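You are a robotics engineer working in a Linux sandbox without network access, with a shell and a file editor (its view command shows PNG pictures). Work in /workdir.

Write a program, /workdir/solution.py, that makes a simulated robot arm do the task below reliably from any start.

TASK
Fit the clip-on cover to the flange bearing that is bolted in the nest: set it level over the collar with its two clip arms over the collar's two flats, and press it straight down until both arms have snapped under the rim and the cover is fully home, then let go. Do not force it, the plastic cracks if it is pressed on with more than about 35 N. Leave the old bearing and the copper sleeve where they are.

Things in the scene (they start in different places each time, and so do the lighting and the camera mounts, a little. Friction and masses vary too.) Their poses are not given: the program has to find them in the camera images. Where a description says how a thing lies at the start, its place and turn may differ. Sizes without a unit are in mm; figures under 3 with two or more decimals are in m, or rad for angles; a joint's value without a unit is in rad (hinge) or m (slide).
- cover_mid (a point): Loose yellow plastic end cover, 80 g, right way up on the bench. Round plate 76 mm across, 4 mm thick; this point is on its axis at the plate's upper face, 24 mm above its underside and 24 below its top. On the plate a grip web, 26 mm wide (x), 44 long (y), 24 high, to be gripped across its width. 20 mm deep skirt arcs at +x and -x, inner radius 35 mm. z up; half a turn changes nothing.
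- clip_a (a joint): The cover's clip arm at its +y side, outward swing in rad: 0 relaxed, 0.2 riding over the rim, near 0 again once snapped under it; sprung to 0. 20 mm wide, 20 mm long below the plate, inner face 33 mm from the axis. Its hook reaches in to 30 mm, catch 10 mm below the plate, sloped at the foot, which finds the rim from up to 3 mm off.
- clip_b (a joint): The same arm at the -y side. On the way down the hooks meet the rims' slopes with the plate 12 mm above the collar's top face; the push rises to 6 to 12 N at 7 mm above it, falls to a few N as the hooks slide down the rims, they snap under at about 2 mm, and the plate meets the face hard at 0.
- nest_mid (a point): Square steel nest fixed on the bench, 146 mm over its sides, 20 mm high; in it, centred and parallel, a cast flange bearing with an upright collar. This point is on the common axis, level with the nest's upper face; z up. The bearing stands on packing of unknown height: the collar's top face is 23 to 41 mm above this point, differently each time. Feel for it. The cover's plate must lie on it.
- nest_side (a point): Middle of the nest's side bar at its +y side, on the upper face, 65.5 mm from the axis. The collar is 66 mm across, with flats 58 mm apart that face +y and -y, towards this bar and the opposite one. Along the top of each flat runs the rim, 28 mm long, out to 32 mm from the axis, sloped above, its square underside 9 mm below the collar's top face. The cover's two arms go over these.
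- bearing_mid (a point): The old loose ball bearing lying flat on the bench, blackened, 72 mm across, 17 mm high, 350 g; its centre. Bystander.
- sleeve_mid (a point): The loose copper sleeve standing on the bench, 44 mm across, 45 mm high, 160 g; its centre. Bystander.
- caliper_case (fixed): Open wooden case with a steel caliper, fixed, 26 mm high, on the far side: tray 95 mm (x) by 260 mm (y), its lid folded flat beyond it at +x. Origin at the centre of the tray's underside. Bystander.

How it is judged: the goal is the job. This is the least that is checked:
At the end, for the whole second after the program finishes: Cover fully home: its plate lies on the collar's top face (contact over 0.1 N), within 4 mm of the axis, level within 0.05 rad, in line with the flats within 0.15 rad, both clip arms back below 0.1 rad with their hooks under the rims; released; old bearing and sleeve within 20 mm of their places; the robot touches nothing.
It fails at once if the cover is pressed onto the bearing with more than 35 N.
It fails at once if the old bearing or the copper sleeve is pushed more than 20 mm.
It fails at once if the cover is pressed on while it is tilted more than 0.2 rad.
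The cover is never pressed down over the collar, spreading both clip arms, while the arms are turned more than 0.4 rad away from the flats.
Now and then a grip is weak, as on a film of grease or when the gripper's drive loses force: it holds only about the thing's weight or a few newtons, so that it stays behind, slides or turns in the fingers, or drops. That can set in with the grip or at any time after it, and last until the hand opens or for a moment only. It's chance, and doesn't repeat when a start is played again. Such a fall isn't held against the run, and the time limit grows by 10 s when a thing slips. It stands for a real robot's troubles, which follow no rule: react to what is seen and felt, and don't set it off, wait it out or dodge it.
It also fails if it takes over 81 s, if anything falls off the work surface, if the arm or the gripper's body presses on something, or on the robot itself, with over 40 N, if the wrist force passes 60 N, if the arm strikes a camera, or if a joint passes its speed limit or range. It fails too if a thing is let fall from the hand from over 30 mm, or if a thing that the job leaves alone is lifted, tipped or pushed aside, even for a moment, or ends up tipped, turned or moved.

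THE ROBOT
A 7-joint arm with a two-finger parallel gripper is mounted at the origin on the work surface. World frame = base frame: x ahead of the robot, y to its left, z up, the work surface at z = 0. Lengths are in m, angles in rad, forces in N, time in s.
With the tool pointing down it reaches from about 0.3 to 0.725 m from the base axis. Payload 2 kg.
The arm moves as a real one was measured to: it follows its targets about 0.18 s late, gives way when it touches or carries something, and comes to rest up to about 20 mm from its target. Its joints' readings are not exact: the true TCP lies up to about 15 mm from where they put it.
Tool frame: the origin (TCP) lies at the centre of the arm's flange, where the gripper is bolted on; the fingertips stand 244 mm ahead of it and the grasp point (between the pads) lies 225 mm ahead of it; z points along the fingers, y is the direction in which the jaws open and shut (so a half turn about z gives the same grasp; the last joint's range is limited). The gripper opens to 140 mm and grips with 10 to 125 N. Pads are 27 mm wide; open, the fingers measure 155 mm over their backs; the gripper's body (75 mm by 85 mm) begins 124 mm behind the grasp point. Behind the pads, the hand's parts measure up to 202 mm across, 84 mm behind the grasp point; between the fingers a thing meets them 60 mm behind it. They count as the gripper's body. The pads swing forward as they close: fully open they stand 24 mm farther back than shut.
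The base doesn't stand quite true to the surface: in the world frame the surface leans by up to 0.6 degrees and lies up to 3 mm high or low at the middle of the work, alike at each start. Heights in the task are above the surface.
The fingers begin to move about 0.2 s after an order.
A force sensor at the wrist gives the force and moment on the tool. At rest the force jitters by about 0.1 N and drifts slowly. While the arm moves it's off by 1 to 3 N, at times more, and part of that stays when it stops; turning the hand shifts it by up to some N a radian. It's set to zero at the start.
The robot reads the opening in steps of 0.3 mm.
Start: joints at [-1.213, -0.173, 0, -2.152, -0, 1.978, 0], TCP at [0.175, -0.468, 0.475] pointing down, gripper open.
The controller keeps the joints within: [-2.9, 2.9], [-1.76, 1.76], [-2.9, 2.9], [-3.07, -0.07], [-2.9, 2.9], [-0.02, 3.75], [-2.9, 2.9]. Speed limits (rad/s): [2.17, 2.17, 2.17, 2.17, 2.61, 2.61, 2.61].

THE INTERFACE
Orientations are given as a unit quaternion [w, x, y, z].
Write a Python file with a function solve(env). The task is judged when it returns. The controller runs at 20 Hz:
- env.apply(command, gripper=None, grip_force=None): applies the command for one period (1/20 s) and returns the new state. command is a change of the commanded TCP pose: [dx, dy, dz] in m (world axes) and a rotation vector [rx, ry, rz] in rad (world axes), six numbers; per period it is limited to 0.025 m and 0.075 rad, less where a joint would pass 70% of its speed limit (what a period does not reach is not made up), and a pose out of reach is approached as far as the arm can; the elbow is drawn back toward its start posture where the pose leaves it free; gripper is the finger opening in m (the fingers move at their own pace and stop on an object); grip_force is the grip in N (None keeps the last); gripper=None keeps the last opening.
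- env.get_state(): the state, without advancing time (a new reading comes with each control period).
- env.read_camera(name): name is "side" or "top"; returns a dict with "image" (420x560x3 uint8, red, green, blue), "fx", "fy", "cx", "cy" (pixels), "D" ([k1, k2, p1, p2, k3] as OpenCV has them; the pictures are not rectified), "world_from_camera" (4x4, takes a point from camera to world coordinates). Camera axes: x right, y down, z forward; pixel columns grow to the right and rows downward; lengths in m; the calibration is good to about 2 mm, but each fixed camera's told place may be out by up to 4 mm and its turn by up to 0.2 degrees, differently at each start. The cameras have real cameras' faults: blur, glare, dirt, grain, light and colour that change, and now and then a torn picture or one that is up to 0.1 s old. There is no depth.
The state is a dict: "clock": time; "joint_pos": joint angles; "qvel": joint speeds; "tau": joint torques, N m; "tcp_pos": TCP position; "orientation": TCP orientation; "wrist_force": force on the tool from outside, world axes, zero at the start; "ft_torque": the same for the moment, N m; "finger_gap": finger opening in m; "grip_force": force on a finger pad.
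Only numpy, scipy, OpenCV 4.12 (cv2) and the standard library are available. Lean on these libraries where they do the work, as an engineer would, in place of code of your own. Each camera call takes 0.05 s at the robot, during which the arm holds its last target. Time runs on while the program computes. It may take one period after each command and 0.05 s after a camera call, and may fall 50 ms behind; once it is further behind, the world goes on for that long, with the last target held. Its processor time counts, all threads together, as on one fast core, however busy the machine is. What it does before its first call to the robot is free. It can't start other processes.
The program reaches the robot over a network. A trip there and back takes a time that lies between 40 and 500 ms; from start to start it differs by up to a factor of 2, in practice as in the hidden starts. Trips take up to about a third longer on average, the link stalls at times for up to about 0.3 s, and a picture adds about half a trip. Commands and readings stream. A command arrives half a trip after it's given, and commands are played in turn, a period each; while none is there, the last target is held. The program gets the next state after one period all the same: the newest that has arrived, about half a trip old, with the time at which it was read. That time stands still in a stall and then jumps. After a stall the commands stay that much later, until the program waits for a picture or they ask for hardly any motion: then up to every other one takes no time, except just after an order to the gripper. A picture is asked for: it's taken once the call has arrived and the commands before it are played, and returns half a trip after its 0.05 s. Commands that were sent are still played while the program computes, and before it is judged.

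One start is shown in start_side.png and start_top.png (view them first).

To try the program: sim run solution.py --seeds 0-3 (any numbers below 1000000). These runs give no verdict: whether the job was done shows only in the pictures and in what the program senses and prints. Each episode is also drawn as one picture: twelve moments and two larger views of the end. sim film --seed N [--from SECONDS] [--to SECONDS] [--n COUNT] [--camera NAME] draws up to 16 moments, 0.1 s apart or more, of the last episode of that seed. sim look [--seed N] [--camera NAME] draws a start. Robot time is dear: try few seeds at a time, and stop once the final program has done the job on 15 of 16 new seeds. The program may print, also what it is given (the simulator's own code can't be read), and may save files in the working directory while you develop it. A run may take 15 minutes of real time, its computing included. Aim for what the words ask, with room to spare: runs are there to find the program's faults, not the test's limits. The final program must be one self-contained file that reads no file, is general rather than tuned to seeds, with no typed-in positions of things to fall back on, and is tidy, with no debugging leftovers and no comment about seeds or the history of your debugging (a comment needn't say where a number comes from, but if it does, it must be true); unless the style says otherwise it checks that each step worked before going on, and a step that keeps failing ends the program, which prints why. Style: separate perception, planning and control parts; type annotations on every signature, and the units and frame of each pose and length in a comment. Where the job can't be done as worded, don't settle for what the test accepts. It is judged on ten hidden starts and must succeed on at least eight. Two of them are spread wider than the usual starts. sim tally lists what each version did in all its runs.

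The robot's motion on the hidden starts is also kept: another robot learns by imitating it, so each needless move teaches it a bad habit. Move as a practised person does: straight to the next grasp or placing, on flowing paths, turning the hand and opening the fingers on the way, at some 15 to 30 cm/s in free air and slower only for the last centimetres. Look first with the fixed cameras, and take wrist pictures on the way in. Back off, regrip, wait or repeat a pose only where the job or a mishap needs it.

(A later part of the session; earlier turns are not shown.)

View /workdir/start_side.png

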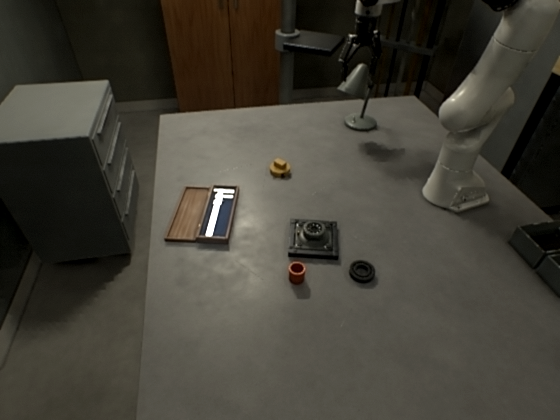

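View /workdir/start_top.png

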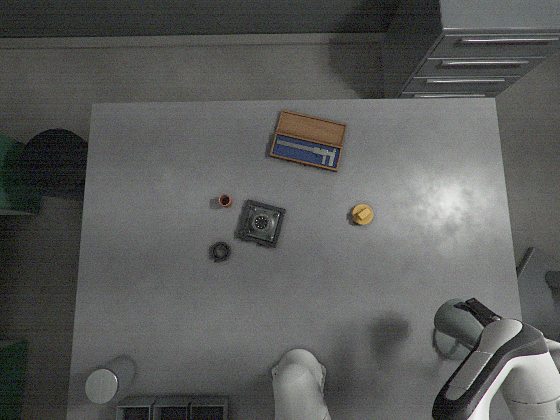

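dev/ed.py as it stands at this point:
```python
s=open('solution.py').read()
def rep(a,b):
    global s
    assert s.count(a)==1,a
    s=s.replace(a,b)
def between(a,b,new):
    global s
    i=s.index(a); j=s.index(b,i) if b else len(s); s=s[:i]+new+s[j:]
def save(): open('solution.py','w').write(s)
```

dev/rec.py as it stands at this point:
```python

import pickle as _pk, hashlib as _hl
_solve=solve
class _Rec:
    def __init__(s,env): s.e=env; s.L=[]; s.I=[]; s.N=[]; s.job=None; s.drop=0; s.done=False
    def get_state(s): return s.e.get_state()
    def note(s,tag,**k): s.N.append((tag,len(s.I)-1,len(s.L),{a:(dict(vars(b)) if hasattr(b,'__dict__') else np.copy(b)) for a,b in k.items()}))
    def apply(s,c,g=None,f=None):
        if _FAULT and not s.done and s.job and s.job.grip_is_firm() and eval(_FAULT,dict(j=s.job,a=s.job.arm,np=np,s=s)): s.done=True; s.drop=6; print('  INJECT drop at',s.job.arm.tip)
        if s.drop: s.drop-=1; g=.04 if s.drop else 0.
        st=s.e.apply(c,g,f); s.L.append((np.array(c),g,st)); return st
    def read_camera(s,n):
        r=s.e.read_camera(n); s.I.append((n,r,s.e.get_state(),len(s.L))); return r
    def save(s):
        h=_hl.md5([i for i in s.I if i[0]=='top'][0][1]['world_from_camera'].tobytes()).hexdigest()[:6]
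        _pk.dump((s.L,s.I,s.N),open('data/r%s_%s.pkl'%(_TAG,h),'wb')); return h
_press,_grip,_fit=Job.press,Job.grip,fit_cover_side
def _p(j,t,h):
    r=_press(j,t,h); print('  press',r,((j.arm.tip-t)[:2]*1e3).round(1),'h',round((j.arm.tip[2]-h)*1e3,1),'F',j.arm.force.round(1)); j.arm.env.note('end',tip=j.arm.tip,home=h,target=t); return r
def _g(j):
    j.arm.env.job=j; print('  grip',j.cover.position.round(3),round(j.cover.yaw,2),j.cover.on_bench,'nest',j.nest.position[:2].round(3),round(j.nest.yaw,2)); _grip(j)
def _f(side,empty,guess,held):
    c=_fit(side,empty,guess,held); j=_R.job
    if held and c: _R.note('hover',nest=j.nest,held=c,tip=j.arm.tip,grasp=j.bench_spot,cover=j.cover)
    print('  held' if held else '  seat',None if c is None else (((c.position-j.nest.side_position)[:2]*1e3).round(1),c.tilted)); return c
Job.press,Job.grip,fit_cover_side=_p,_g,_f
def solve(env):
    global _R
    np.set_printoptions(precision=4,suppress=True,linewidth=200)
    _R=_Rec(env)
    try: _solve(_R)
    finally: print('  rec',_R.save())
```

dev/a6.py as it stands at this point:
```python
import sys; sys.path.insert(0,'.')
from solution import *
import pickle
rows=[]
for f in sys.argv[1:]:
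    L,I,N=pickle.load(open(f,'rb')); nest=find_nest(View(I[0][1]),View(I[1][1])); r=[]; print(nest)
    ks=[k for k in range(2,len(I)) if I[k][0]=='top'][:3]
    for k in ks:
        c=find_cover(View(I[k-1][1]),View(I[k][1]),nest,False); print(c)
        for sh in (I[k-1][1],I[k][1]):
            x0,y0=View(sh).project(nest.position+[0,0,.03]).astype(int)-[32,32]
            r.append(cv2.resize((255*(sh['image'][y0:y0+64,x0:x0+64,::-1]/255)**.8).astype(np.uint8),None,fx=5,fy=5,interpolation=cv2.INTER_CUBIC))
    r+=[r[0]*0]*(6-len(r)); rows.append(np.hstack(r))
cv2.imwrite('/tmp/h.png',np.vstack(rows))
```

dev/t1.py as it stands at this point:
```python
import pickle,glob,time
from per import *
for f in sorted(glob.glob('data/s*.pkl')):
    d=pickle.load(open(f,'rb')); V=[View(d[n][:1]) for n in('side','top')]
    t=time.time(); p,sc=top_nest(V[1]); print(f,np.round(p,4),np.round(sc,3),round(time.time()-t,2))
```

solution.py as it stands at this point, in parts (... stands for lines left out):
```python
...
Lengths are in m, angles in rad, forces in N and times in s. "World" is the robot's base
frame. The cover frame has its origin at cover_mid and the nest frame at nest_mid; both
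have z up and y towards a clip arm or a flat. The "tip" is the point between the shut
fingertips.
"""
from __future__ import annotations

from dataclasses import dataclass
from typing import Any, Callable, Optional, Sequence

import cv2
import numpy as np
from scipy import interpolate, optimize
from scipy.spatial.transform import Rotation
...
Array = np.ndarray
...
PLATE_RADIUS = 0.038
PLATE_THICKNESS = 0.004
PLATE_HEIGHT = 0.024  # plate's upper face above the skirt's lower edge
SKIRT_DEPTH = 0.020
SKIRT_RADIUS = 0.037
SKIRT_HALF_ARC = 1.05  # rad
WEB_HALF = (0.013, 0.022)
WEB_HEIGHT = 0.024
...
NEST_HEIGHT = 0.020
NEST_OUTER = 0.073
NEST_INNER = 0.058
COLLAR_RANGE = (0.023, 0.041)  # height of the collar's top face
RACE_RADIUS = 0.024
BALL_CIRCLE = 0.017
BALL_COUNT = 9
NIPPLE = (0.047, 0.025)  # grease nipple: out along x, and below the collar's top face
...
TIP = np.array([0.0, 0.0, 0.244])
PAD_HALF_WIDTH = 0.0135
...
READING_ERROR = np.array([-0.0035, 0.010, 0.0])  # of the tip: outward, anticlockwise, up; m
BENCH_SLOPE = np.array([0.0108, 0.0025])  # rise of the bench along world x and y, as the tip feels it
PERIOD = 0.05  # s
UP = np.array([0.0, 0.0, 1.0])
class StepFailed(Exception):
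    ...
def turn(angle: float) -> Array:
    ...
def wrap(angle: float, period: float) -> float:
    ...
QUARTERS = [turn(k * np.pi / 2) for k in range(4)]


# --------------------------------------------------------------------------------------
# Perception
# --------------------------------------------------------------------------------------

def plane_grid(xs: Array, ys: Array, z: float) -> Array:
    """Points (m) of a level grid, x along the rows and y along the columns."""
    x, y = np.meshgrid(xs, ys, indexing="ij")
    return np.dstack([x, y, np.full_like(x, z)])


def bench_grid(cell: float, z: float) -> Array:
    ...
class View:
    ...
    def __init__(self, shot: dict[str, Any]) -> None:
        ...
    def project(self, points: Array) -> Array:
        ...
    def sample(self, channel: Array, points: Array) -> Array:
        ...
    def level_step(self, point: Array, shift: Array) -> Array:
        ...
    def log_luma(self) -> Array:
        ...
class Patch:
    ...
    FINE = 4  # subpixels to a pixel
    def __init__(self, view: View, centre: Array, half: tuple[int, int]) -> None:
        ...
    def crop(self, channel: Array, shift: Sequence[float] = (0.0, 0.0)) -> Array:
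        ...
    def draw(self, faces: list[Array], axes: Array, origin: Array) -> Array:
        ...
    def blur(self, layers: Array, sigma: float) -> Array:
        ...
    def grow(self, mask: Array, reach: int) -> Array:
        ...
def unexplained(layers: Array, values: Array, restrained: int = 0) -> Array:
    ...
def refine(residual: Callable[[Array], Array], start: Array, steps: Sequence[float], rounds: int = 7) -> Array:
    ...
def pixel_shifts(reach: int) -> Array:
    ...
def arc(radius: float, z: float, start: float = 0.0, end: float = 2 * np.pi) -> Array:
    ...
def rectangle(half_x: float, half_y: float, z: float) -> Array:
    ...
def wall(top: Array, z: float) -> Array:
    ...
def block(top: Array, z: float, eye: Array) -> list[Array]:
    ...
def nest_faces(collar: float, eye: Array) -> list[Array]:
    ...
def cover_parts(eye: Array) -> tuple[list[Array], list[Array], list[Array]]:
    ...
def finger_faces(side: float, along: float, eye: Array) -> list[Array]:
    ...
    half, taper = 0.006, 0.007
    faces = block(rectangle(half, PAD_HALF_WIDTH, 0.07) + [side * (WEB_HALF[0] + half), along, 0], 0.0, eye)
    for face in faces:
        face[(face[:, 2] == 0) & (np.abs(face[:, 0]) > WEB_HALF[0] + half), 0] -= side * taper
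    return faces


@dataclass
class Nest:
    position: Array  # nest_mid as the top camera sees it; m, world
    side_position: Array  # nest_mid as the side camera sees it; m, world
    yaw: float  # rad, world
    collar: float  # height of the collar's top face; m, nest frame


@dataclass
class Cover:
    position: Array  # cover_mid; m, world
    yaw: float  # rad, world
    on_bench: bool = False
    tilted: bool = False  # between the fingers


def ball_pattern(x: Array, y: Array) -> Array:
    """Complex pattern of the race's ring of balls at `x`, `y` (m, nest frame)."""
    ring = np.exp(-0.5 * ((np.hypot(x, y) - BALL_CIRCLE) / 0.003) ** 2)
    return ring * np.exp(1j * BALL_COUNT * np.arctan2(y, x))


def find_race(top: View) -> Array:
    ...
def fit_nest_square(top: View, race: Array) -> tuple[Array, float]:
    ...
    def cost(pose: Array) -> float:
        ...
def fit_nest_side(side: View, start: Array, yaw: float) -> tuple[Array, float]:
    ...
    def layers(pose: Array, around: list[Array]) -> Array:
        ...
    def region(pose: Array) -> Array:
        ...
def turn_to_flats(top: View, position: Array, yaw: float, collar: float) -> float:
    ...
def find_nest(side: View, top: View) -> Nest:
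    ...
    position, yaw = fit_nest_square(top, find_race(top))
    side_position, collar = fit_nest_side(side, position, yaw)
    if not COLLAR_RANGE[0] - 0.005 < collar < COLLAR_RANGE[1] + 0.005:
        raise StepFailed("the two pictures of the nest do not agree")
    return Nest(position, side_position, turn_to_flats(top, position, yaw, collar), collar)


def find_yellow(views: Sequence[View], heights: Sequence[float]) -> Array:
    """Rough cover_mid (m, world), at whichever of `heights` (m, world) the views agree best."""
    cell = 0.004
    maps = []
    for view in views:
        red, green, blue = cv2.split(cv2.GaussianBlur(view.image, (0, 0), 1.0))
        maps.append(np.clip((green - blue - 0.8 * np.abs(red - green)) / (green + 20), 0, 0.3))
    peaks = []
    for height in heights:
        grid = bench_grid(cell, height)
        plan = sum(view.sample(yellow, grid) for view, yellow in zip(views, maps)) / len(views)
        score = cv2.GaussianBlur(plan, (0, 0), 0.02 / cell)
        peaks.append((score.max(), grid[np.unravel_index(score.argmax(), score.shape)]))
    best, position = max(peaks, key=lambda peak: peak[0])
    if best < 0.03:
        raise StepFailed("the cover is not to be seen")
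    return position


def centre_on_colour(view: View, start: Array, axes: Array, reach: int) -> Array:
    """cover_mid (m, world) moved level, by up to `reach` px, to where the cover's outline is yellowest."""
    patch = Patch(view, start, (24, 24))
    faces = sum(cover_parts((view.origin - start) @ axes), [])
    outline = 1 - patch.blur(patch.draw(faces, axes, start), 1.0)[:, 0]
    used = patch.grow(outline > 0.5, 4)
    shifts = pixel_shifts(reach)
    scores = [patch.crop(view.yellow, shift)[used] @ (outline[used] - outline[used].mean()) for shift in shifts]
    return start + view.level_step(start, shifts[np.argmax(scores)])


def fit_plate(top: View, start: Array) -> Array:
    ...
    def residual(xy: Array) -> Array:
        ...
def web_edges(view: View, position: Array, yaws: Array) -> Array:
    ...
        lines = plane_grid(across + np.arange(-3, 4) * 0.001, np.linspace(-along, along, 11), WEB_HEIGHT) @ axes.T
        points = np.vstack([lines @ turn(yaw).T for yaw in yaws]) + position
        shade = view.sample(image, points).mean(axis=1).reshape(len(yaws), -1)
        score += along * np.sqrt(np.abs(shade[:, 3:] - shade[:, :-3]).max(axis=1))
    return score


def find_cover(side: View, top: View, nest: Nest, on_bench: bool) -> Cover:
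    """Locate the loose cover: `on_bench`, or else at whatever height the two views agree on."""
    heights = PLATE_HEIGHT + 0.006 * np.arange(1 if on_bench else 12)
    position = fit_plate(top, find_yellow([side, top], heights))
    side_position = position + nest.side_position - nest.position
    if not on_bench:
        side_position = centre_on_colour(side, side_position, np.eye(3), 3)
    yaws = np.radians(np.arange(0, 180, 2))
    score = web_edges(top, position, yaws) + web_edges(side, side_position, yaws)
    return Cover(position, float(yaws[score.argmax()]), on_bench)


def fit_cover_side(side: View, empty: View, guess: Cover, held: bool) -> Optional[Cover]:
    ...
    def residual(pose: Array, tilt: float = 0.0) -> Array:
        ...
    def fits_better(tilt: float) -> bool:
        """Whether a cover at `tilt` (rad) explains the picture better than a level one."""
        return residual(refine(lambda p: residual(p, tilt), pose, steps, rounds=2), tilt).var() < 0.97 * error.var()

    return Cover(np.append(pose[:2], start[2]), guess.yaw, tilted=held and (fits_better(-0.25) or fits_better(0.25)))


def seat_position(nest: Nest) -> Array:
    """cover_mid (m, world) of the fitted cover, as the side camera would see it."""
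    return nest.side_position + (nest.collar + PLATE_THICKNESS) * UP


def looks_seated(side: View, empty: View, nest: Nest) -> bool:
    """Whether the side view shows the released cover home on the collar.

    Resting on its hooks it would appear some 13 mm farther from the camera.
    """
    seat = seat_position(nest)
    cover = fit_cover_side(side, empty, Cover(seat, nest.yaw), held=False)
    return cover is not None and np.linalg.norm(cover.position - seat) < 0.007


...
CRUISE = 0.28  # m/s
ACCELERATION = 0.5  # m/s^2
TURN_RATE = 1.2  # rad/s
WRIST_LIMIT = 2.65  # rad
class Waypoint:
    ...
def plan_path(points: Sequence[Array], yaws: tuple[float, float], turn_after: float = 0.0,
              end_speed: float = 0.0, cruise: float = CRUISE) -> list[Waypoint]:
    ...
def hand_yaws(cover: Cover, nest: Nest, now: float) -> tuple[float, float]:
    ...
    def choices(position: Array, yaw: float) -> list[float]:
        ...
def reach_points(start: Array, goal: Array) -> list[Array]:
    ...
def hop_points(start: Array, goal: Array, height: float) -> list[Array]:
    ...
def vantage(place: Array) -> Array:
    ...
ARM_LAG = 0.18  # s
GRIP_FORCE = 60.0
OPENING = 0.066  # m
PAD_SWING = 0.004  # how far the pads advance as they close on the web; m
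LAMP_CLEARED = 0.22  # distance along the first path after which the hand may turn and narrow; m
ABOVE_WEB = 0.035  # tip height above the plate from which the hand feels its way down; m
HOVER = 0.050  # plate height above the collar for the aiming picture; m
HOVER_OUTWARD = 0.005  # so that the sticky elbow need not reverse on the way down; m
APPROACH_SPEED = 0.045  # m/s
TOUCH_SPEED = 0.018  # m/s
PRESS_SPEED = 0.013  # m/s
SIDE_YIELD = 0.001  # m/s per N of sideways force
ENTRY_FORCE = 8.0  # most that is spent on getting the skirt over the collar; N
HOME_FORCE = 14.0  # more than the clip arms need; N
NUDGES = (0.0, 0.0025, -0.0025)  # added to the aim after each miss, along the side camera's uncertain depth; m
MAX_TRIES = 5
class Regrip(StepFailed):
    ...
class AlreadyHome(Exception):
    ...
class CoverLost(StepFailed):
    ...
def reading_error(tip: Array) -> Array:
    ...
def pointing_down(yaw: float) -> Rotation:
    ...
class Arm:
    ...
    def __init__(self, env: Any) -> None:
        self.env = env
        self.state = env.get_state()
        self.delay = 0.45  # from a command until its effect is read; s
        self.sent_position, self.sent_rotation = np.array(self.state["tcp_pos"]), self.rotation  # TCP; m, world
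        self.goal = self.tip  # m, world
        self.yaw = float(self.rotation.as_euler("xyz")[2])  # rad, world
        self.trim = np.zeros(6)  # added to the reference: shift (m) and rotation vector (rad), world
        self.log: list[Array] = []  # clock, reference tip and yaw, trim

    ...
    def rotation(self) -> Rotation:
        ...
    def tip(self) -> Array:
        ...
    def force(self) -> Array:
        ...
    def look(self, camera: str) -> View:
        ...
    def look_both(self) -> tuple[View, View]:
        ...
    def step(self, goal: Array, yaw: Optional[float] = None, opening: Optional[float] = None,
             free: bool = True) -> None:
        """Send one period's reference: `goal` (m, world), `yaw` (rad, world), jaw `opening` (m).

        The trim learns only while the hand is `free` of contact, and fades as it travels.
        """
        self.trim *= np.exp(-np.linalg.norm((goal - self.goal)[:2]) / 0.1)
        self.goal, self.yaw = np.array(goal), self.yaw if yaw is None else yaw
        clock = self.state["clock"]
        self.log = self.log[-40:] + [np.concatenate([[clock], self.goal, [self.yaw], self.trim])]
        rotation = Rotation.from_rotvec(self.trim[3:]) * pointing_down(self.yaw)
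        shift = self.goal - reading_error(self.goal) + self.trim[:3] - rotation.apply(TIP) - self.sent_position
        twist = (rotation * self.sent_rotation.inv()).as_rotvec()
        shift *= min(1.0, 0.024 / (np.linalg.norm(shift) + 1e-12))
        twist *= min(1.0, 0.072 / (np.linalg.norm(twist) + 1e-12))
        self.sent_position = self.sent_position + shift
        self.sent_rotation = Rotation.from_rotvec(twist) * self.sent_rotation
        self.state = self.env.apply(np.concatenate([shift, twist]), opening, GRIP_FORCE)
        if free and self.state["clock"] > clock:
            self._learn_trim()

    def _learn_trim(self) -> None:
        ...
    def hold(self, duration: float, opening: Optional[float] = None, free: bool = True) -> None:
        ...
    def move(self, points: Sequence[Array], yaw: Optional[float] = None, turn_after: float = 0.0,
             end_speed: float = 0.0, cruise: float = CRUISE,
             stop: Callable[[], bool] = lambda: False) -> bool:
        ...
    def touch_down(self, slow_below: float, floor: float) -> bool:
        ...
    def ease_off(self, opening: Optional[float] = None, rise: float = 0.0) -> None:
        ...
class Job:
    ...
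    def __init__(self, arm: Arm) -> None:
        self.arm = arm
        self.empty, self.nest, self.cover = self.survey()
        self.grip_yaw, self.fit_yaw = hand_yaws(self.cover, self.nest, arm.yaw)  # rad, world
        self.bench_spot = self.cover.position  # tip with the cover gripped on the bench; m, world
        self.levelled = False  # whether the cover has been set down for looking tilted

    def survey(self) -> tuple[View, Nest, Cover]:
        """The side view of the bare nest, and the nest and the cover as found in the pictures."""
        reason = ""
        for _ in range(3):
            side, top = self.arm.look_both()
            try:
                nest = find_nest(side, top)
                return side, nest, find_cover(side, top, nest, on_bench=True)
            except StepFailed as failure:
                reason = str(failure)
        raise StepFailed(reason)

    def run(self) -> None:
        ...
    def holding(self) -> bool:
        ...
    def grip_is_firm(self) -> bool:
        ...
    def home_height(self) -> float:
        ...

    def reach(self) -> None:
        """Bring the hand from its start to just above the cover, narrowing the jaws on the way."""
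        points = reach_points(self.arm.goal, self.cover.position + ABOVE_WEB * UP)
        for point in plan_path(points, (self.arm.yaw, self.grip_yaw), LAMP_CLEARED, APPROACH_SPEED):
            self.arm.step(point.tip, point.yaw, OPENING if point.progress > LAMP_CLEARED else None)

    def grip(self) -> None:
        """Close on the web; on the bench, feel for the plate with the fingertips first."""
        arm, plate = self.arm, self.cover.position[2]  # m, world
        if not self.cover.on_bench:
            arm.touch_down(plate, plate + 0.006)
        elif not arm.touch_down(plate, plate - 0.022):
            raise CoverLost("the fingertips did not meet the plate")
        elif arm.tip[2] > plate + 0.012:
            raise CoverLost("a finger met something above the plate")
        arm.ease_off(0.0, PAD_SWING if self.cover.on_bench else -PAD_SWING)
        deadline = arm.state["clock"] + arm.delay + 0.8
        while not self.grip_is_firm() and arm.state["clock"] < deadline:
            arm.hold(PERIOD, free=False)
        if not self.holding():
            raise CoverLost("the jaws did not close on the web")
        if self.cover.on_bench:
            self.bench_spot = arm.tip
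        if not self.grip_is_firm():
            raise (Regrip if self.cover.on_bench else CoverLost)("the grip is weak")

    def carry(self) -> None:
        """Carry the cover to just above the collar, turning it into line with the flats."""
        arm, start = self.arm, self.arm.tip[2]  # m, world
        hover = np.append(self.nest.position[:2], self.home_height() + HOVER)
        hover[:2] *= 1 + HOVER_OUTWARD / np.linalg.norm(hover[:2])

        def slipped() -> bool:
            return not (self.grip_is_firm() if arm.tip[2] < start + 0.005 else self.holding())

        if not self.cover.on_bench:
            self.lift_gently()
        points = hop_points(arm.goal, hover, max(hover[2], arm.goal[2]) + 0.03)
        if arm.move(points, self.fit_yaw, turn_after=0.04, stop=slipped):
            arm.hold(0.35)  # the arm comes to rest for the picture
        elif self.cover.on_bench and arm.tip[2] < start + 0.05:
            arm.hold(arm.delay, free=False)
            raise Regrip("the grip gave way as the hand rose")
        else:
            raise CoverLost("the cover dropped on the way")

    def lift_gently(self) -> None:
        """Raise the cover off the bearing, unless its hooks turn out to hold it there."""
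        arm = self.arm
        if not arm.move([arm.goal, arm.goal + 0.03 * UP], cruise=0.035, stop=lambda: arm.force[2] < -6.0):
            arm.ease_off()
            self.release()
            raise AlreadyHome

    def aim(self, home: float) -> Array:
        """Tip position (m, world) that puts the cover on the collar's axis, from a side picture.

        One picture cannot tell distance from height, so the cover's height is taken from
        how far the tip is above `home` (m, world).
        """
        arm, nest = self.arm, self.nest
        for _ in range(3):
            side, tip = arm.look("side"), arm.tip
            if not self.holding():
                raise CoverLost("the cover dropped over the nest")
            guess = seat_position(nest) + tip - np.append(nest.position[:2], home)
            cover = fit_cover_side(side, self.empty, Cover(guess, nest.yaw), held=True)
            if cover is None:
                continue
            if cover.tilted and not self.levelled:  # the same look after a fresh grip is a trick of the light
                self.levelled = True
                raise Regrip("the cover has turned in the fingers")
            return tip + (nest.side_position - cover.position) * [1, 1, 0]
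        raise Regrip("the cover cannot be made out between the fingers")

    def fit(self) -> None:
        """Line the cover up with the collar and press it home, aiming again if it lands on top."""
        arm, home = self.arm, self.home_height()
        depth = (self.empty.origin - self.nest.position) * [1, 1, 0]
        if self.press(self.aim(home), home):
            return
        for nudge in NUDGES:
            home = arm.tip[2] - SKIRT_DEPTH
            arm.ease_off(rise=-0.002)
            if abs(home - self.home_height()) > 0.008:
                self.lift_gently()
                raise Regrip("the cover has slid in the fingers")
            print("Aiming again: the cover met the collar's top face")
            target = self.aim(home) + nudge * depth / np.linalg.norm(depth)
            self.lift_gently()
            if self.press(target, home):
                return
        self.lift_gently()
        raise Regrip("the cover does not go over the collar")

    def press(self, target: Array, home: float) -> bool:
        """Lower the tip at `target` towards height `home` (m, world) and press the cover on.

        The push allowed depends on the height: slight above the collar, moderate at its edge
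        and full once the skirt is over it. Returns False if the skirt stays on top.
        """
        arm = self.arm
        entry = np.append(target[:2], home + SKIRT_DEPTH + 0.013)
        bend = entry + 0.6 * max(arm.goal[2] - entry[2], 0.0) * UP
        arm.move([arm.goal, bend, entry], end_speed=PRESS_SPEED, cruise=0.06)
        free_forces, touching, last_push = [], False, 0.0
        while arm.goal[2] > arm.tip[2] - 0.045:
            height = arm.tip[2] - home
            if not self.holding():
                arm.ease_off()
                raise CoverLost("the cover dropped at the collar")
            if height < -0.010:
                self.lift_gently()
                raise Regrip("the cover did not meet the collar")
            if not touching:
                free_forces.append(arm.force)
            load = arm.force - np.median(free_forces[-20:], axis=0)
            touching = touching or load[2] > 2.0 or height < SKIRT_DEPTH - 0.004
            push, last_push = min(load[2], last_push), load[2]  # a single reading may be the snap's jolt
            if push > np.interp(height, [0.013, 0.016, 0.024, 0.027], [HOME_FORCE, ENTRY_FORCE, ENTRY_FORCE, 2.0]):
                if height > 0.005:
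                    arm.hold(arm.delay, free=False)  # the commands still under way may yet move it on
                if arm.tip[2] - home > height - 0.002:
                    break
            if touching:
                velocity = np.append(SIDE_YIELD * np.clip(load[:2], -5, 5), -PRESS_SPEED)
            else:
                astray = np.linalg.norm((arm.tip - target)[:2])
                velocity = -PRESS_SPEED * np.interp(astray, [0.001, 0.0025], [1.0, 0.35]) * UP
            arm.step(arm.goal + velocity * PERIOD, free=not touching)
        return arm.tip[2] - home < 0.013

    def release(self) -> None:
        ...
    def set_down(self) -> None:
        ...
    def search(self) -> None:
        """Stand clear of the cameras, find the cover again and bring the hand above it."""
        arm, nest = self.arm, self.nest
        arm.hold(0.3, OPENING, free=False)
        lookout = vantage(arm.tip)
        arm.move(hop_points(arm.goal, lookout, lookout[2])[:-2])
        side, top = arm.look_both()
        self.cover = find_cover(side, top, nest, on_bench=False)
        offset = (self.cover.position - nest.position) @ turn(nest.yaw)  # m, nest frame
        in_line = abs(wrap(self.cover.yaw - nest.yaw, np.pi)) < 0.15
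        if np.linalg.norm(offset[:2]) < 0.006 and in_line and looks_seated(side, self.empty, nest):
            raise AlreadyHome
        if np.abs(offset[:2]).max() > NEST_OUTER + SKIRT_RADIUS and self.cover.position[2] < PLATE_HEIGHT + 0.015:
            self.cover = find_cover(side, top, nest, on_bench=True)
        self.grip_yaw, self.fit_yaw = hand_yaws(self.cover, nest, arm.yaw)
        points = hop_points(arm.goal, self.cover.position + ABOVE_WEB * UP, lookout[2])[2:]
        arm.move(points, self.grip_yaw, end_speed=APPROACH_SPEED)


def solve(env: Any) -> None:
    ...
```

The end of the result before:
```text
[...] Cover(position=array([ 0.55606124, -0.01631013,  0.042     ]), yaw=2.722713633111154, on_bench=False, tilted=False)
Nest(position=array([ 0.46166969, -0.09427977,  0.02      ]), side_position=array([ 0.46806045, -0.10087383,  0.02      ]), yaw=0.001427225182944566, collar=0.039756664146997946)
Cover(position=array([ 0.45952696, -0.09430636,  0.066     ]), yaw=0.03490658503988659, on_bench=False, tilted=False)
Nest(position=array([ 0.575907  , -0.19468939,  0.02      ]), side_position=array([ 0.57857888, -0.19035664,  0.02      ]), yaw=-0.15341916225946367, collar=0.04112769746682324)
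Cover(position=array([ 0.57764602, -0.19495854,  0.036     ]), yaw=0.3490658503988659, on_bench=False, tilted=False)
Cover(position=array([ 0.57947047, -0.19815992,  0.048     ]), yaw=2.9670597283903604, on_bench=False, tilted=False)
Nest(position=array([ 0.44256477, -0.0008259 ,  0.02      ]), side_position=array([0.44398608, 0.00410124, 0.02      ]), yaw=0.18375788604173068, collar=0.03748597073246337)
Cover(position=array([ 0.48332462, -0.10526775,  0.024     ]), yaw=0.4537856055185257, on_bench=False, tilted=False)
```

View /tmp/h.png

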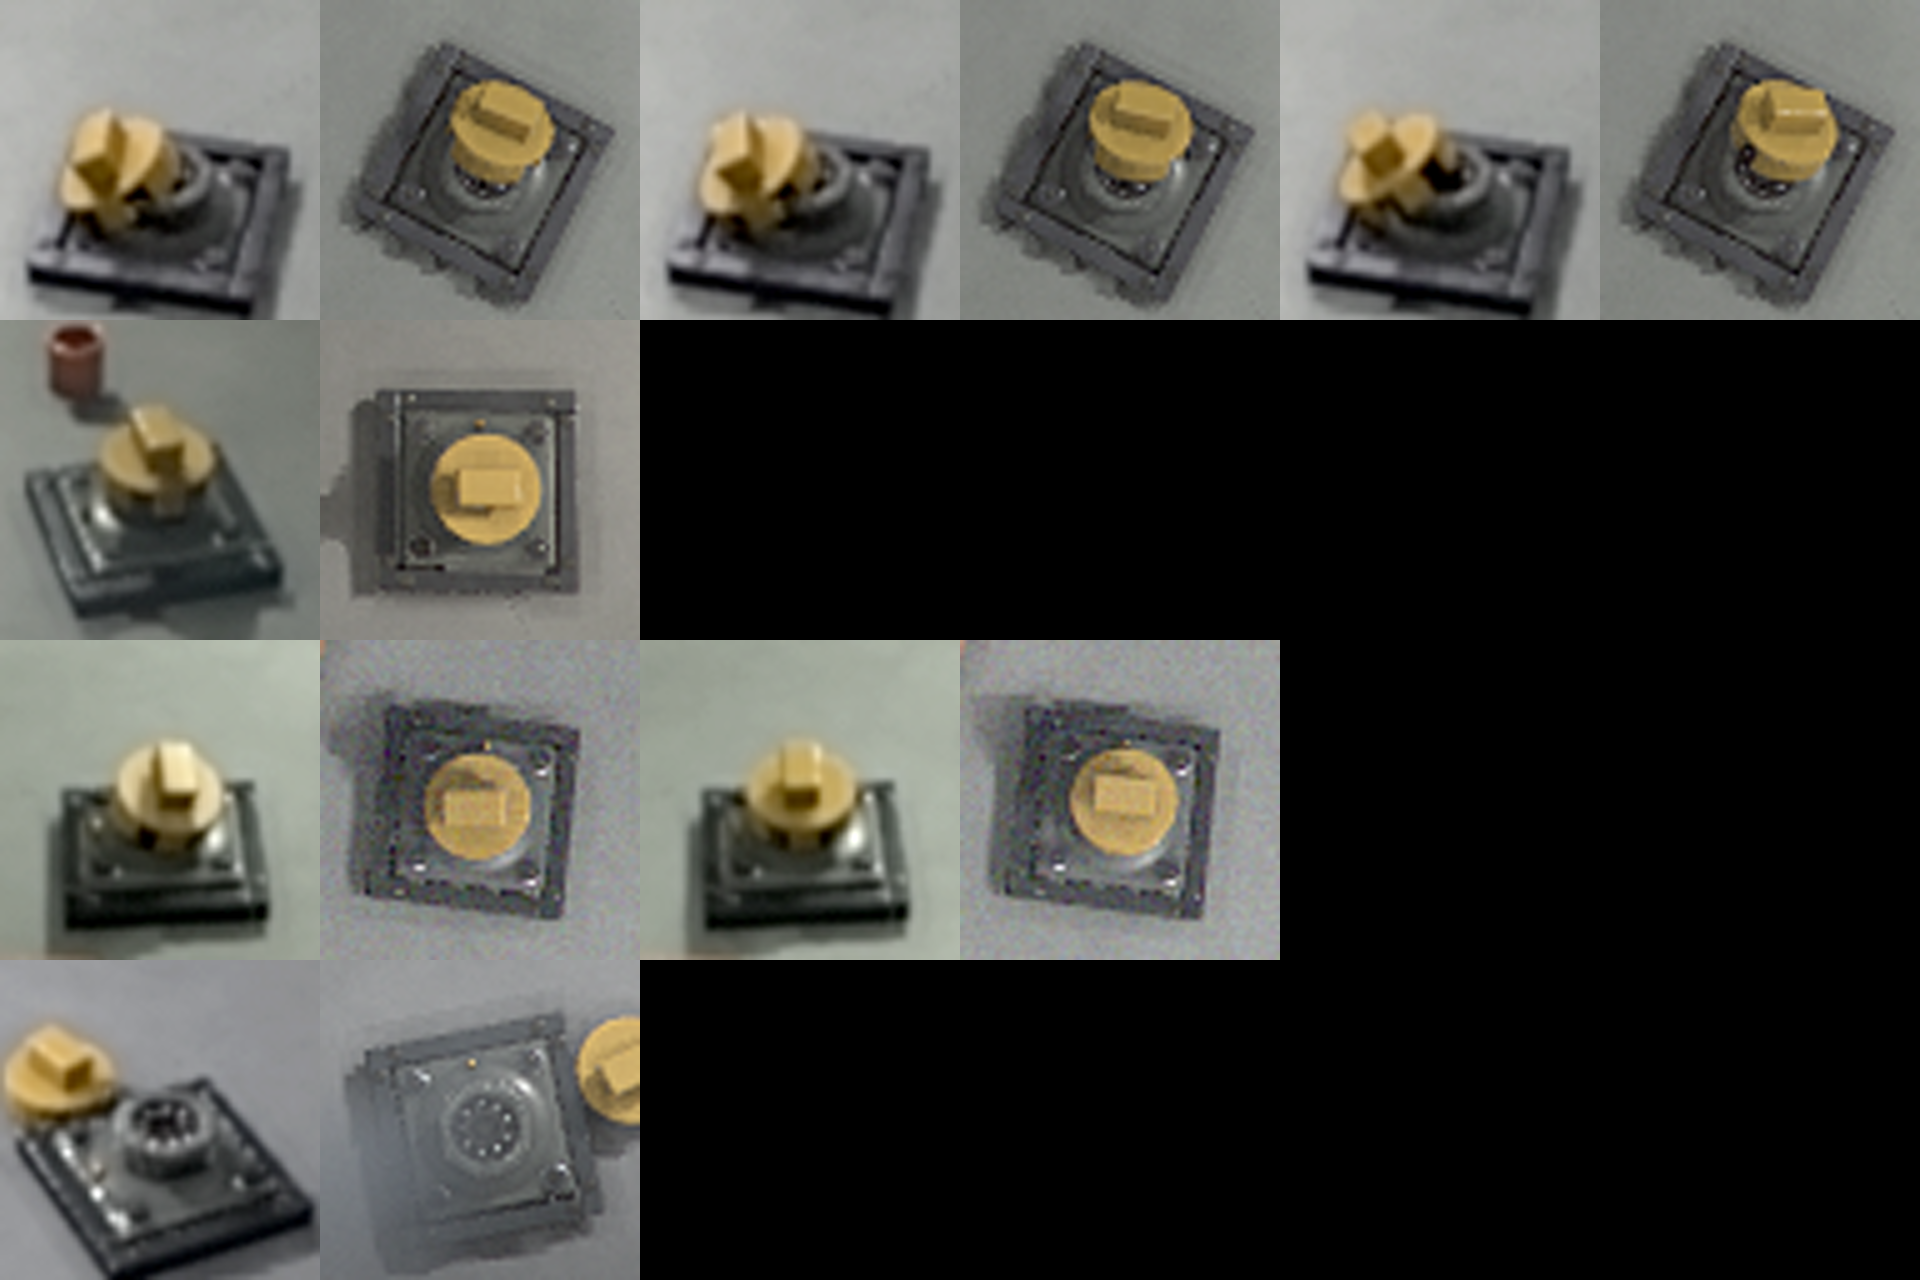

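```bash
cd /workdir; python3 - <<'E'
import sys,re; sys.path.insert(0,'dev')
from ed import *
rep("from dataclasses import dataclass","from dataclasses import dataclass, field")
between("@dataclass\nclass Cover","def ball_pattern",'''@dataclass
class Cover:
    position: Array  # cover_mid; m, world
    yaw: float  # rad, world
    on_bench: bool = False
    lean: Array = field(default_factory=lambda: np.zeros(3))  # from level; rotation vector, rad, world


''')
between("def find_yellow","def centre_on_colour",'''def find_yellow(views: Sequence[View], height: float) -> Array:
    """Rough cover_mid (m, world), given its `height` (m, world)."""
    cell = 0.004
    grid = bench_grid(cell, height)
    score = np.zeros(grid.shape[:2], np.float32)
    for view in views:
        red, green, blue = cv2.split(cv2.GaussianBlur(view.image, (0, 0), 1.0))
        yellow = np.clip((green - blue - 0.8 * np.abs(red - green)) / (green + 20), 0, 0.3)
        score += cv2.GaussianBlur(view.sample(yellow, grid), (0, 0), 0.02 / cell) / len(views)
    if score.max() < 0.03:
        raise StepFailed("the cover is not to be seen")
    return grid[np.unravel_index(score.argmax(), score.shape)]


''')
between("def find_cover(","def seat_position",'''def find_cover(side: View, top: View, nest: Nest) -> Cover:
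    """Locate the cover lying on the bench."""
    position = fit_plate(top, find_yellow([side, top], PLATE_HEIGHT))
    yaws = np.radians(np.arange(0, 180, 2))
    score = web_edges(top, position, yaws) + web_edges(side, position + nest.side_position - nest.position, yaws)
    return Cover(position, float(yaws[score.argmax()]), on_bench=True)


class CoverPicture:
    """The pixels around the cover in one view, against which poses of it are tried."""

    def __init__(self, view: View, empty: View, centre: Array, axes: Array, margin: int, colour_blur: float) -> None:
        """Take the cover's outline at `centre` (m, world) and `axes`, widened by `margin` (px).

        `empty` is an earlier picture from the same camera and supplies the background.
        `colour_blur` is in px.
        """
        self.patch, self.colour_blur = Patch(view, centre, (24, 24)), colour_blur
        faces = sum(cover_parts((view.origin - centre) @ axes), [])
        self.used = self.patch.grow(self.patch.draw(faces, axes, centre)[:, 0] < 0.5, margin)
        self.luma, old_luma, self.yellow, self.old_yellow, self.clear = (
            self.patch.crop(channel)[self.used] for channel in
            (np.sqrt(view.luma + 5), np.sqrt(empty.luma + 5), view.yellow, empty.yellow, view.unclipped))
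        rows, columns = np.indices((self.patch.height, self.patch.width)).reshape(2, -1)[:, self.used]
        angles = np.arctan2(rows - self.patch.height // 2, columns - self.patch.width // 2)
        sectors = np.maximum(np.cos(angles[:, None] - np.arange(8) * np.pi / 4) - 0.7, 0) / 0.3
        self.background = sectors * (old_luma / old_luma.mean())[:, None]  # shadows dim it by sectors

    def residual(self, position: Array, axes: Array, along: Optional[float] = None) -> Array:
        """Colour, then brightness, unexplained by a cover at `position` (m, world) and `axes`.

        Upright fingers are drawn `along` (m) the web, if that is given.
        """
        eye = (self.patch.view.origin - position) @ axes
        skirt, plate, web = cover_parts(eye)
        upright = Rotation.from_euler("x", np.arcsin(axes[2, 1])).as_matrix()
        far, near = ([] if along is None else [face @ upright for face in finger_faces(side, along, eye)]
                     for side in np.sign(eye[0]) * np.array([-1, 1]))
        parts = [skirt, plate, far, web[:-1], web[-1:], near]
        shares = self.patch.draw(sum(parts, []), axes, position)
        # Faces of a kind share a shade, from which each may differ a little.
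        kinds = np.repeat([0, 1, 2, 3, 4, 2, 3], [1] + [len(part) for part in parts])
        layers = np.column_stack([shares[:, 1:], shares @ np.eye(5, dtype=np.float32)[kinds]])
        faces = len(kinds) - 1
        sharp, soft = (self.patch.blur(layers, sigma)[self.used] for sigma in (0.8, self.colour_blur))
        colour = np.column_stack([soft, soft[:, faces] * self.old_yellow]) * self.clear[:, None]
        light = np.column_stack([sharp, sharp[:, faces, None] * self.background])
        return np.concatenate([unexplained(colour, self.yellow * self.clear, faces) / (self.yellow.std() + 1e-3),
                               unexplained(light, self.luma, faces) / (2 * self.luma.std() + 1e-3)])

    def explained(self, residual: Array) -> bool:
        """Whether a pose that leaves `residual` accounts for most of the colour."""
        return residual[:len(self.yellow)].var() < 0.35


def find_held_cover(side: View, empty: View, guess: Array, yaw: float) -> Optional[tuple[Array, bool]]:
    """cover_mid (m, world) at the height of `guess`, and whether it has tilted between the fingers.

    `yaw` is in rad, world. Returns None if the cover cannot be made out.
    """
    start = centre_on_colour(side, guess, turn(yaw), 9)
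    picture = CoverPicture(side, empty, start, turn(yaw), 4, SIDE_COLOUR_BLUR)

    def residual(pose: Array, tilt: float = 0.0) -> Array:
        """`pose` is x, y (m, world) and the fingers' place along the web (m); `tilt` is in rad."""
        axes = Rotation.from_euler("xz", [tilt, yaw]).as_matrix()
        return picture.residual(np.append(pose[:2], start[2]), axes, pose[2])

    steps = [0.001, 0.0015, 0.003]
    starts = [np.append(start[:2], along) for along in np.linspace(-0.014, 0.014, 5)]
    pose = refine(residual, min(starts, key=lambda p: residual(p).var()), steps)
    error = residual(pose)
    if not picture.explained(error):
        return None
    tilted = min(residual(refine(lambda p: residual(p, tilt), pose, steps, rounds=2), tilt).var()
                 for tilt in (-0.25, 0.25))
    return np.append(pose[:2], start[2]), tilted < 0.97 * error.var()


def find_fallen_cover(views: tuple[View, View], empties: tuple[View, View], nest: Nest) -> Cover:
    """Locate a cover that may lie at any height and lean; the views are the side and the top one."""
    side, top = views
    offset = nest.side_position - nest.position  # m, world
    sight = find_yellow([top], 0.05) - top.origin
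    ray = top.origin + np.outer((np.arange(0.015, 0.11, 0.002) - top.origin[2]) / sight[2], sight)
    start = ray[side.sample(cv2.GaussianBlur(side.yellow, (0, 0), 6.0), ray[None] + offset).argmax()]
    side_picture = CoverPicture(side, empties[0], start + offset, np.eye(3), 6, SIDE_COLOUR_BLUR)
    top_picture = CoverPicture(top, empties[1], start, np.eye(3), 6, 0.8)

    def residual(pose: Array) -> Array:
        """`pose` is cover_mid (m), the lean about x and y and the yaw (rad), all world."""
        axes = Rotation.from_rotvec([*pose[3:5], 0.0]).as_matrix() @ turn(pose[5])
        return np.concatenate([side_picture.residual(pose[:3] + offset, axes), top_picture.residual(pose[:3], axes)])

    def best(poses: list[Array], count: int) -> list[Array]:
        return sorted(poses, key=lambda pose: residual(pose).var())[:count]

    steps = [0.002, 0.002, 0.002, 0.06, 0.06, 0.08]
    leans = [np.zeros(2)] + [0.45 * turn(a)[:2, 0] for a in np.arange(6) * np.pi / 3]
    poses = best([np.array([*start, *lean, yaw]) for lean in leans for yaw in np.arange(6) * np.pi / 6], 6)
    poses = best([refine(residual, pose, steps, rounds=3) for pose in poses], 1)
    pose = refine(residual, poses[0], steps)
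    lean = np.append(pose[3:5], 0.0)
    if np.linalg.norm(lean) > 0.9 or not side_picture.explained(residual(pose)):
        raise StepFailed("the cover has fallen over and its web cannot be gripped")
    if np.linalg.norm(lean) < 0.15 and pose[2] < PLATE_HEIGHT + 0.008:
        return find_cover(side, top, nest)
    return Cover(pose[:3], float(pose[5]), lean=lean)


''')
between("    seat = seat_position(nest)\n    cover = fit","\n\n# ---",'''    seat, axes = seat_position(nest), turn(nest.yaw)
    picture = CoverPicture(side, empty, seat, axes, 6, SIDE_COLOUR_BLUR)

    def residual(xy: Array) -> Array:
        return picture.residual(np.append(xy, seat[2]), axes)

    starts = (seat, centre_on_colour(side, seat, axes, 9))
    xy = min((refine(residual, start[:2], [0.001, 0.0015]) for start in starts), key=lambda p: residual(p).var())
    return picture.explained(residual(xy)) and np.linalg.norm(xy - seat[:2]) < 0.007
''')
rep("def plane_grid","SIDE_COLOUR_BLUR = 2.3  # the side camera's colour is far blurrier than its brightness; px\n\n\ndef plane_grid")
# arm: lean
rep("        self.trim = np.zeros(6)","        self.lean, self.wanted_lean = np.zeros(3), np.zeros(3)  # from upright; rotation vectors, rad, world\n        self.trim = np.zeros(6)")
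rep("        rotation = Rotation.from_rotvec(self.trim[3:]) * pointing_down(self.yaw)","        self.lean = self.lean + np.clip(self.wanted_lean - self.lean, -0.025, 0.025)\n        rotation = Rotation.from_rotvec(self.trim[3:] + self.lean) * pointing_down(self.yaw)")
rep('''if free and self.state["clock"] > clock:''','''if free and not self.lean.any() and self.state["clock"] > clock:''')
# job
rep("self.empty, self.nest, self.cover = self.survey()","self.empties, self.nest, self.cover = self.survey()\n        self.empty = self.empties[0]")
rep('''tuple[View, Nest, Cover]:
        """The side view of the bare nest, and the nest and the cover as found in the pictures."""''','''tuple[tuple[View, View], Nest, Cover]:
        """The side and top views with the nest still bare, and the nest and the cover found in them."""''')
rep("return side, nest, find_cover(side, top, nest, on_bench=True)","return (side, top), nest, find_cover(side, top, nest)")
between("    def grip(self)","        deadline =",'''    def grip(self) -> None:
        """Close on the web; on the bench, feel for the plate with the fingertips first."""
        arm, plate = self.arm, self.cover.position[2]  # m, world
        if self.cover.on_bench:
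            if not arm.touch_down(plate, plate - 0.022):
                raise CoverLost("the fingertips did not meet the plate")
            if arm.tip[2] > plate + 0.012:
                raise CoverLost("a finger met something above the plate")
            arm.ease_off(0.0, PAD_SWING)
        else:  # a perched cover is not pressed on
            goal = self.cover.position + Rotation.from_rotvec(arm.lean).apply(0.005 * UP)
            if not arm.move([arm.goal, goal], cruise=TOUCH_SPEED, stop=lambda: arm.force[2] > 3.0):
                arm.ease_off()
            arm.hold(0.2, 0.0, free=False)
''')
rep('''            self.lift_gently()
        points = hop_points(arm.goal, hover''','''            self.lift_gently()
            arm.wanted_lean = np.zeros(3)
            if arm.lean.any():
                raise Regrip("the cover was picked up askew")
        points = hop_points(arm.goal, hover''')
between("            cover = fit_cover_side(","        raise Regrip(\"the cover cannot",'''            found = find_held_cover(side, self.empty, guess, nest.yaw)
            if found is None:
                continue
            position, tilted = found
            if tilted and not self.levelled:  # the same look after a fresh grip is a trick of the light
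                self.levelled = True
                raise Regrip("the cover has turned in the fingers")
            return tip + (nest.side_position - position) * [1, 1, 0]
''')
rep('''        arm = self.arm
        arm.ease_off(OPENING)
''','''        arm = self.arm
        if arm.tip[2] > self.home_height() + 0.002:  # it has shifted in the grip: let the fingertips seat it
            arm.hold(0.7, 2 * WEB_HALF[0] + 0.008, free=False)
        arm.ease_off(OPENING)
''')
between("        lookout = vantage","\n\ndef solve",'''        lookout = vantage(arm.tip)
        arm.wanted_lean = np.zeros(3)
        arm.move(hop_points(arm.goal, lookout, lookout[2])[:-2])
        views = arm.look_both()
        self.cover = cover = find_fallen_cover(views, self.empties, nest)
        level = np.linalg.norm(cover.lean) < 0.1
        if (level and np.linalg.norm(cover.position - nest.position - (nest.collar + PLATE_THICKNESS) * UP) < 0.007
                and abs(wrap(cover.yaw - nest.yaw, np.pi)) < 0.15 and looks_seated(views[0], self.empty, nest)):
            raise AlreadyHome
        self.grip_yaw, self.fit_yaw = hand_yaws(cover, nest, arm.yaw)
        arm.wanted_lean = np.zeros(3) if level else cover.lean
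        axis = Rotation.from_rotvec(arm.wanted_lean).apply(UP)
        above = cover.position + ABOVE_WEB * axis
        arm.move([arm.goal, above + 0.11 * axis, above + 0.05 * axis, above], self.grip_yaw,
                 end_speed=APPROACH_SPEED if cover.on_bench else 0.0, cruise=0.2)
''')
save()
s=open('dev/rec.py').read()
i=s.index("def _f(");j=s.index("def solve")
s=s[:i]+'''def _f(side,empty,guess,yaw):
    c=_fit(side,empty,guess,yaw); j=_R.job
    if c: _R.note('hover',nest=j.nest,held=Cover(c[0],yaw),tip=j.arm.tip,grasp=j.bench_spot,cover=j.cover)
    print('  held',None if c is None else (((c[0]-j.nest.side_position)[:2]*1e3).round(1),bool(c[1]))); return c
Job.press,Job.grip,find_held_cover=_p,_g,_f
'''+s[j:]
s=s.replace("Job.grip,fit_cover_side","Job.grip,find_held_cover").replace("j.cover.on_bench,'nest'","j.cover.on_bench,j.cover.lean.round(2),'nest'")
open('dev/rec.py','w').write(s)
E
cat > dev/a7.py <<'E'
import sys; sys.path.insert(0,'.')
from solution import *
import solution as so, pickle,glob,time
np.set_printoptions(precision=3,suppress=True,linewidth=200)
rows=[]
for f in sorted(glob.glob('data/rF*.pkl')):
    L,I,N=pickle.load(open(f,'rb')); E=View(I[0][1]),View(I[1][1]); nest=find_nest(*E)
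    for k in [k for k in range(2,len(I)) if I[k][0]=='top']:
        V=View(I[k-1][1]),View(I[k][1]); t=time.time(); c=find_fallen_cover(V,E,nest); print(f,c,round(.024+nest.collar,3),looks_seated(V[0],E[0],nest),round(time.time()-t,1)); r=[]
        ax=Rotation.from_rotvec(c.lean).as_matrix()@turn(c.yaw)
        for v,o in zip(V,(nest.side_position-nest.position,0)):
            x0=v.project(c.position).astype(int)-22; a=cv2.resize(v.image[x0[1]:x0[1]+44,x0[0]:x0[0]+44,::-1].clip(0,255).astype(np.uint8),None,fx=6,fy=6,interpolation=cv2.INTER_CUBIC)
            for p in (arc(.038,0),rectangle(.013,.022,.024)): cv2.polylines(a,[((v.project(p@ax.T+c.position+o)-x0+.5)*6).astype(np.int32)],True,(255,0,0))
            r.append(a)
        rows.append(np.hstack(r))
rows+=[rows[0]*0]*(-len(rows)%3); cv2.imwrite('/tmp/h.png',np.vstack([np.hstack(rows[i:i+3]) for i in range(0,len(rows),3)]))
if len(sys.argv)>1:
  for f in sorted(glob.glob('data/s*.pkl')):
    d=pickle.load(open(f,'rb')); V=View(d['side'][0]),View(d['top'][0]); n=find_nest(*V)
    try: print(f,find_fallen_cover(V,V,n))
    except StepFailed as e: print(f,e)
  for f in sorted(glob.glob('data/r[a-d]_*.pkl')):
    L,I,N=pickle.load(open(f,'rb')); E=View(I[0][1]),View(I[1][1]); nest=find_nest(*E); print(f[5:-4],[int(looks_seated(View(i[1]),E[0],nest)) for i in I[-2:]],end='; ')
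E
OPENBLAS_NUM_THREADS=1 python3 dev/a7.py all
```

View /tmp/h.png

```text
data/rF1_169896.pkl Cover(position=array([ 0.483, -0.105,  0.024]), yaw=0.4537856055185257, on_bench=True, lean=array([0., 0., 0.])) 0.061 False 3.0
data/rF1_79f735.pkl Cover(position=array([ 0.559, -0.014,  0.051]), yaw=0.5569409397210291, on_bench=False, lean=array([0.293, 0.502, 0.   ])) 0.052 False 3.3
data/rF1_79f735.pkl Cover(position=array([ 0.554, -0.011,  0.051]), yaw=2.2426344516915613, on_bench=False, lean=array([-0.228, -0.514,  0.   ])) 0.052 False 3.0
data/rF1_79f735.pkl Cover(position=array([ 0.554, -0.015,  0.053]), yaw=2.219916715608326, on_bench=False, lean=array([-0.163, -0.564,  0.   ])) 0.052 False 3.9
data/rF1_79f735.pkl Cover(position=array([ 0.554, -0.015,  0.053]), yaw=2.2168351630905354, on_bench=False, lean=array([-0.16 , -0.554,  0.   ])) 0.052 False 3.8
data/rF2_490d19.pkl Cover(position=array([ 0.458, -0.093,  0.073]), yaw=0.028131600973443895, on_bench=False, lean=array([-0.016,  0.025,  0.   ])) 0.064 False 3.4
data/rF2_f1c842.pkl Cover(position=array([ 0.571, -0.187,  0.072]), yaw=-0.06882842523435112, on_bench=False, lean=array([-0.251, -0.231,  0.   ])) 0.065 True 3.2
data/rF2_f1c842.pkl Cover(position=array([ 0.576, -0.193,  0.067]), yaw=-0.23950758232819586, on_bench=False, lean=array([-0.124, -0.068,  0.   ])) 0.065 True 2.9
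data/s00.pkl Cover(position=array([0.414, 0.317, 0.024]), yaw=0.10471975511965978, on_bench=True, lean=array([0., 0., 0.]))
data/s01.pkl Cover(position=array([ 0.502, -0.366,  0.024]), yaw=0.3490658503988659, on_bench=True, lean=array([0., 0., 0.]))
data/s02.pkl Cover(position=array([0.611, 0.278, 0.024]), yaw=2.548180707911721, on_bench=True, lean=array([0., 0., 0.]))
data/s03.pkl Cover(position=array([0.539, 0.232, 0.024]), yaw=1.7802358370342162, on_bench=True, lean=array([0., 0., 0.]))
data/s04.pkl the cover has fallen over and its web cannot be gripped
data/s05.pkl Cover(position=array([0.455, 0.2  , 0.017]), yaw=2.479203183230988, on_bench=False, lean=array([ 0.124, -0.159,  0.   ]))
data/s06.pkl Cover(position=array([0.573, 0.178, 0.024]), yaw=1.6406094968746698, on_bench=True, lean=array([0., 0., 0.]))
data/s07.pkl Cover(position=array([0.417, 0.175, 0.024]), yaw=2.6878070480712677, on_bench=True, lean=array([0., 0., 0.]))
data/s08.pkl Cover(position=array([0.458, 0.366, 0.024]), yaw=3.07177948351002, on_bench=True, lean=array([0., 0., 0.]))
data/s09.pkl Cover(position=array([ 0.378, -0.297,  0.024]), yaw=2.9321531433504737, on_bench=True, lean=array([0., 0., 0.]))
data/s10.pkl Cover(position=array([0.504, 0.28 , 0.026]), yaw=1.3949427903659668, on_bench=False, lean=array([-0.163,  0.435,  0.   ]))
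data/s11.pkl Cover(position=array([ 0.489, -0.356, -0.002]), yaw=0.5227779539650345, on_bench=False, lean=array([-0.359,  0.544,  0.   ]))
data/s12.pkl Cover(position=array([0.386, 0.381, 0.024]), yaw=1.2566370614359172, on_bench=True, lean=array([0., 0., 0.]))
data/s13.pkl Cover(position=array([0.611, 0.321, 0.024]), yaw=0.9773843811168246, on_bench=True, lean=array([0., 0., 0.]))
data/s14.pkl Cover(position=array([0.527, 0.352, 0.024]), yaw=2.199114857512855, on_bench=True, lean=array([0., 0., 0.]))
data/s15.pkl Cover(position=array([0.368, 0.359, 0.024]), yaw=1.2217304763960306, on_bench=True, lean=array([0., 0., 0.]))
data/s16.pkl Cover(position=array([0.47 , 0.217, 0.024]), yaw=3.07177948351002, on_bench=True, lean=array([0., 0., 0.]))
data/s17.pkl Cover(position=array([ 0.457, -0.153,  0.024]), yaw=0.767944870877505, on_bench=True, lean=array([0., 0., 0.]))
data/s18.pkl Cover(position=array([0.477, 0.306, 0.024]), yaw=1.7453292519943295, on_bench=True, lean=array([0., 0., 0.]))
data/s19.pkl Cover(position=array([ 0.396, -0.361,  0.018]), yaw=1.6709143554117238, on_bench=False, lean=array([ 0.237, -0.046,  0.   ]))
ra_15cf76 [1, 1]; ra_1f4825 [0, 0]; ra_36057e [1, 1]; ra_82967c [0, 0]; rb_023bba [0, 1]; rb_0fcd5f [0, 1]; rb_116262 [0, 1]; rb_1f4825 [0, 1]; rb_3c3d2d [0, 1]; rb_42a22c [0, 1]; rb_7ecaff [0, 1]; rb_82967c [0, 1]; rb_8caaa9 [0, 1]; rb_dccbe3 [0, 1]; rb_f7e3c9 [0, 1]; rb_fa18ae [0, 1]; rc_07c56b [0, 0]; rc_48a65f [0, 1]; rc_576cd5 [0, 1]; rc_6b080d [0, 1]; rc_79e61f [0, 1]; rc_a476b9 [0, 1]; rc_be14d6 [0, 1]; rc_cddd4d [0, 1]; rd_07c56b [1, 1];
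```

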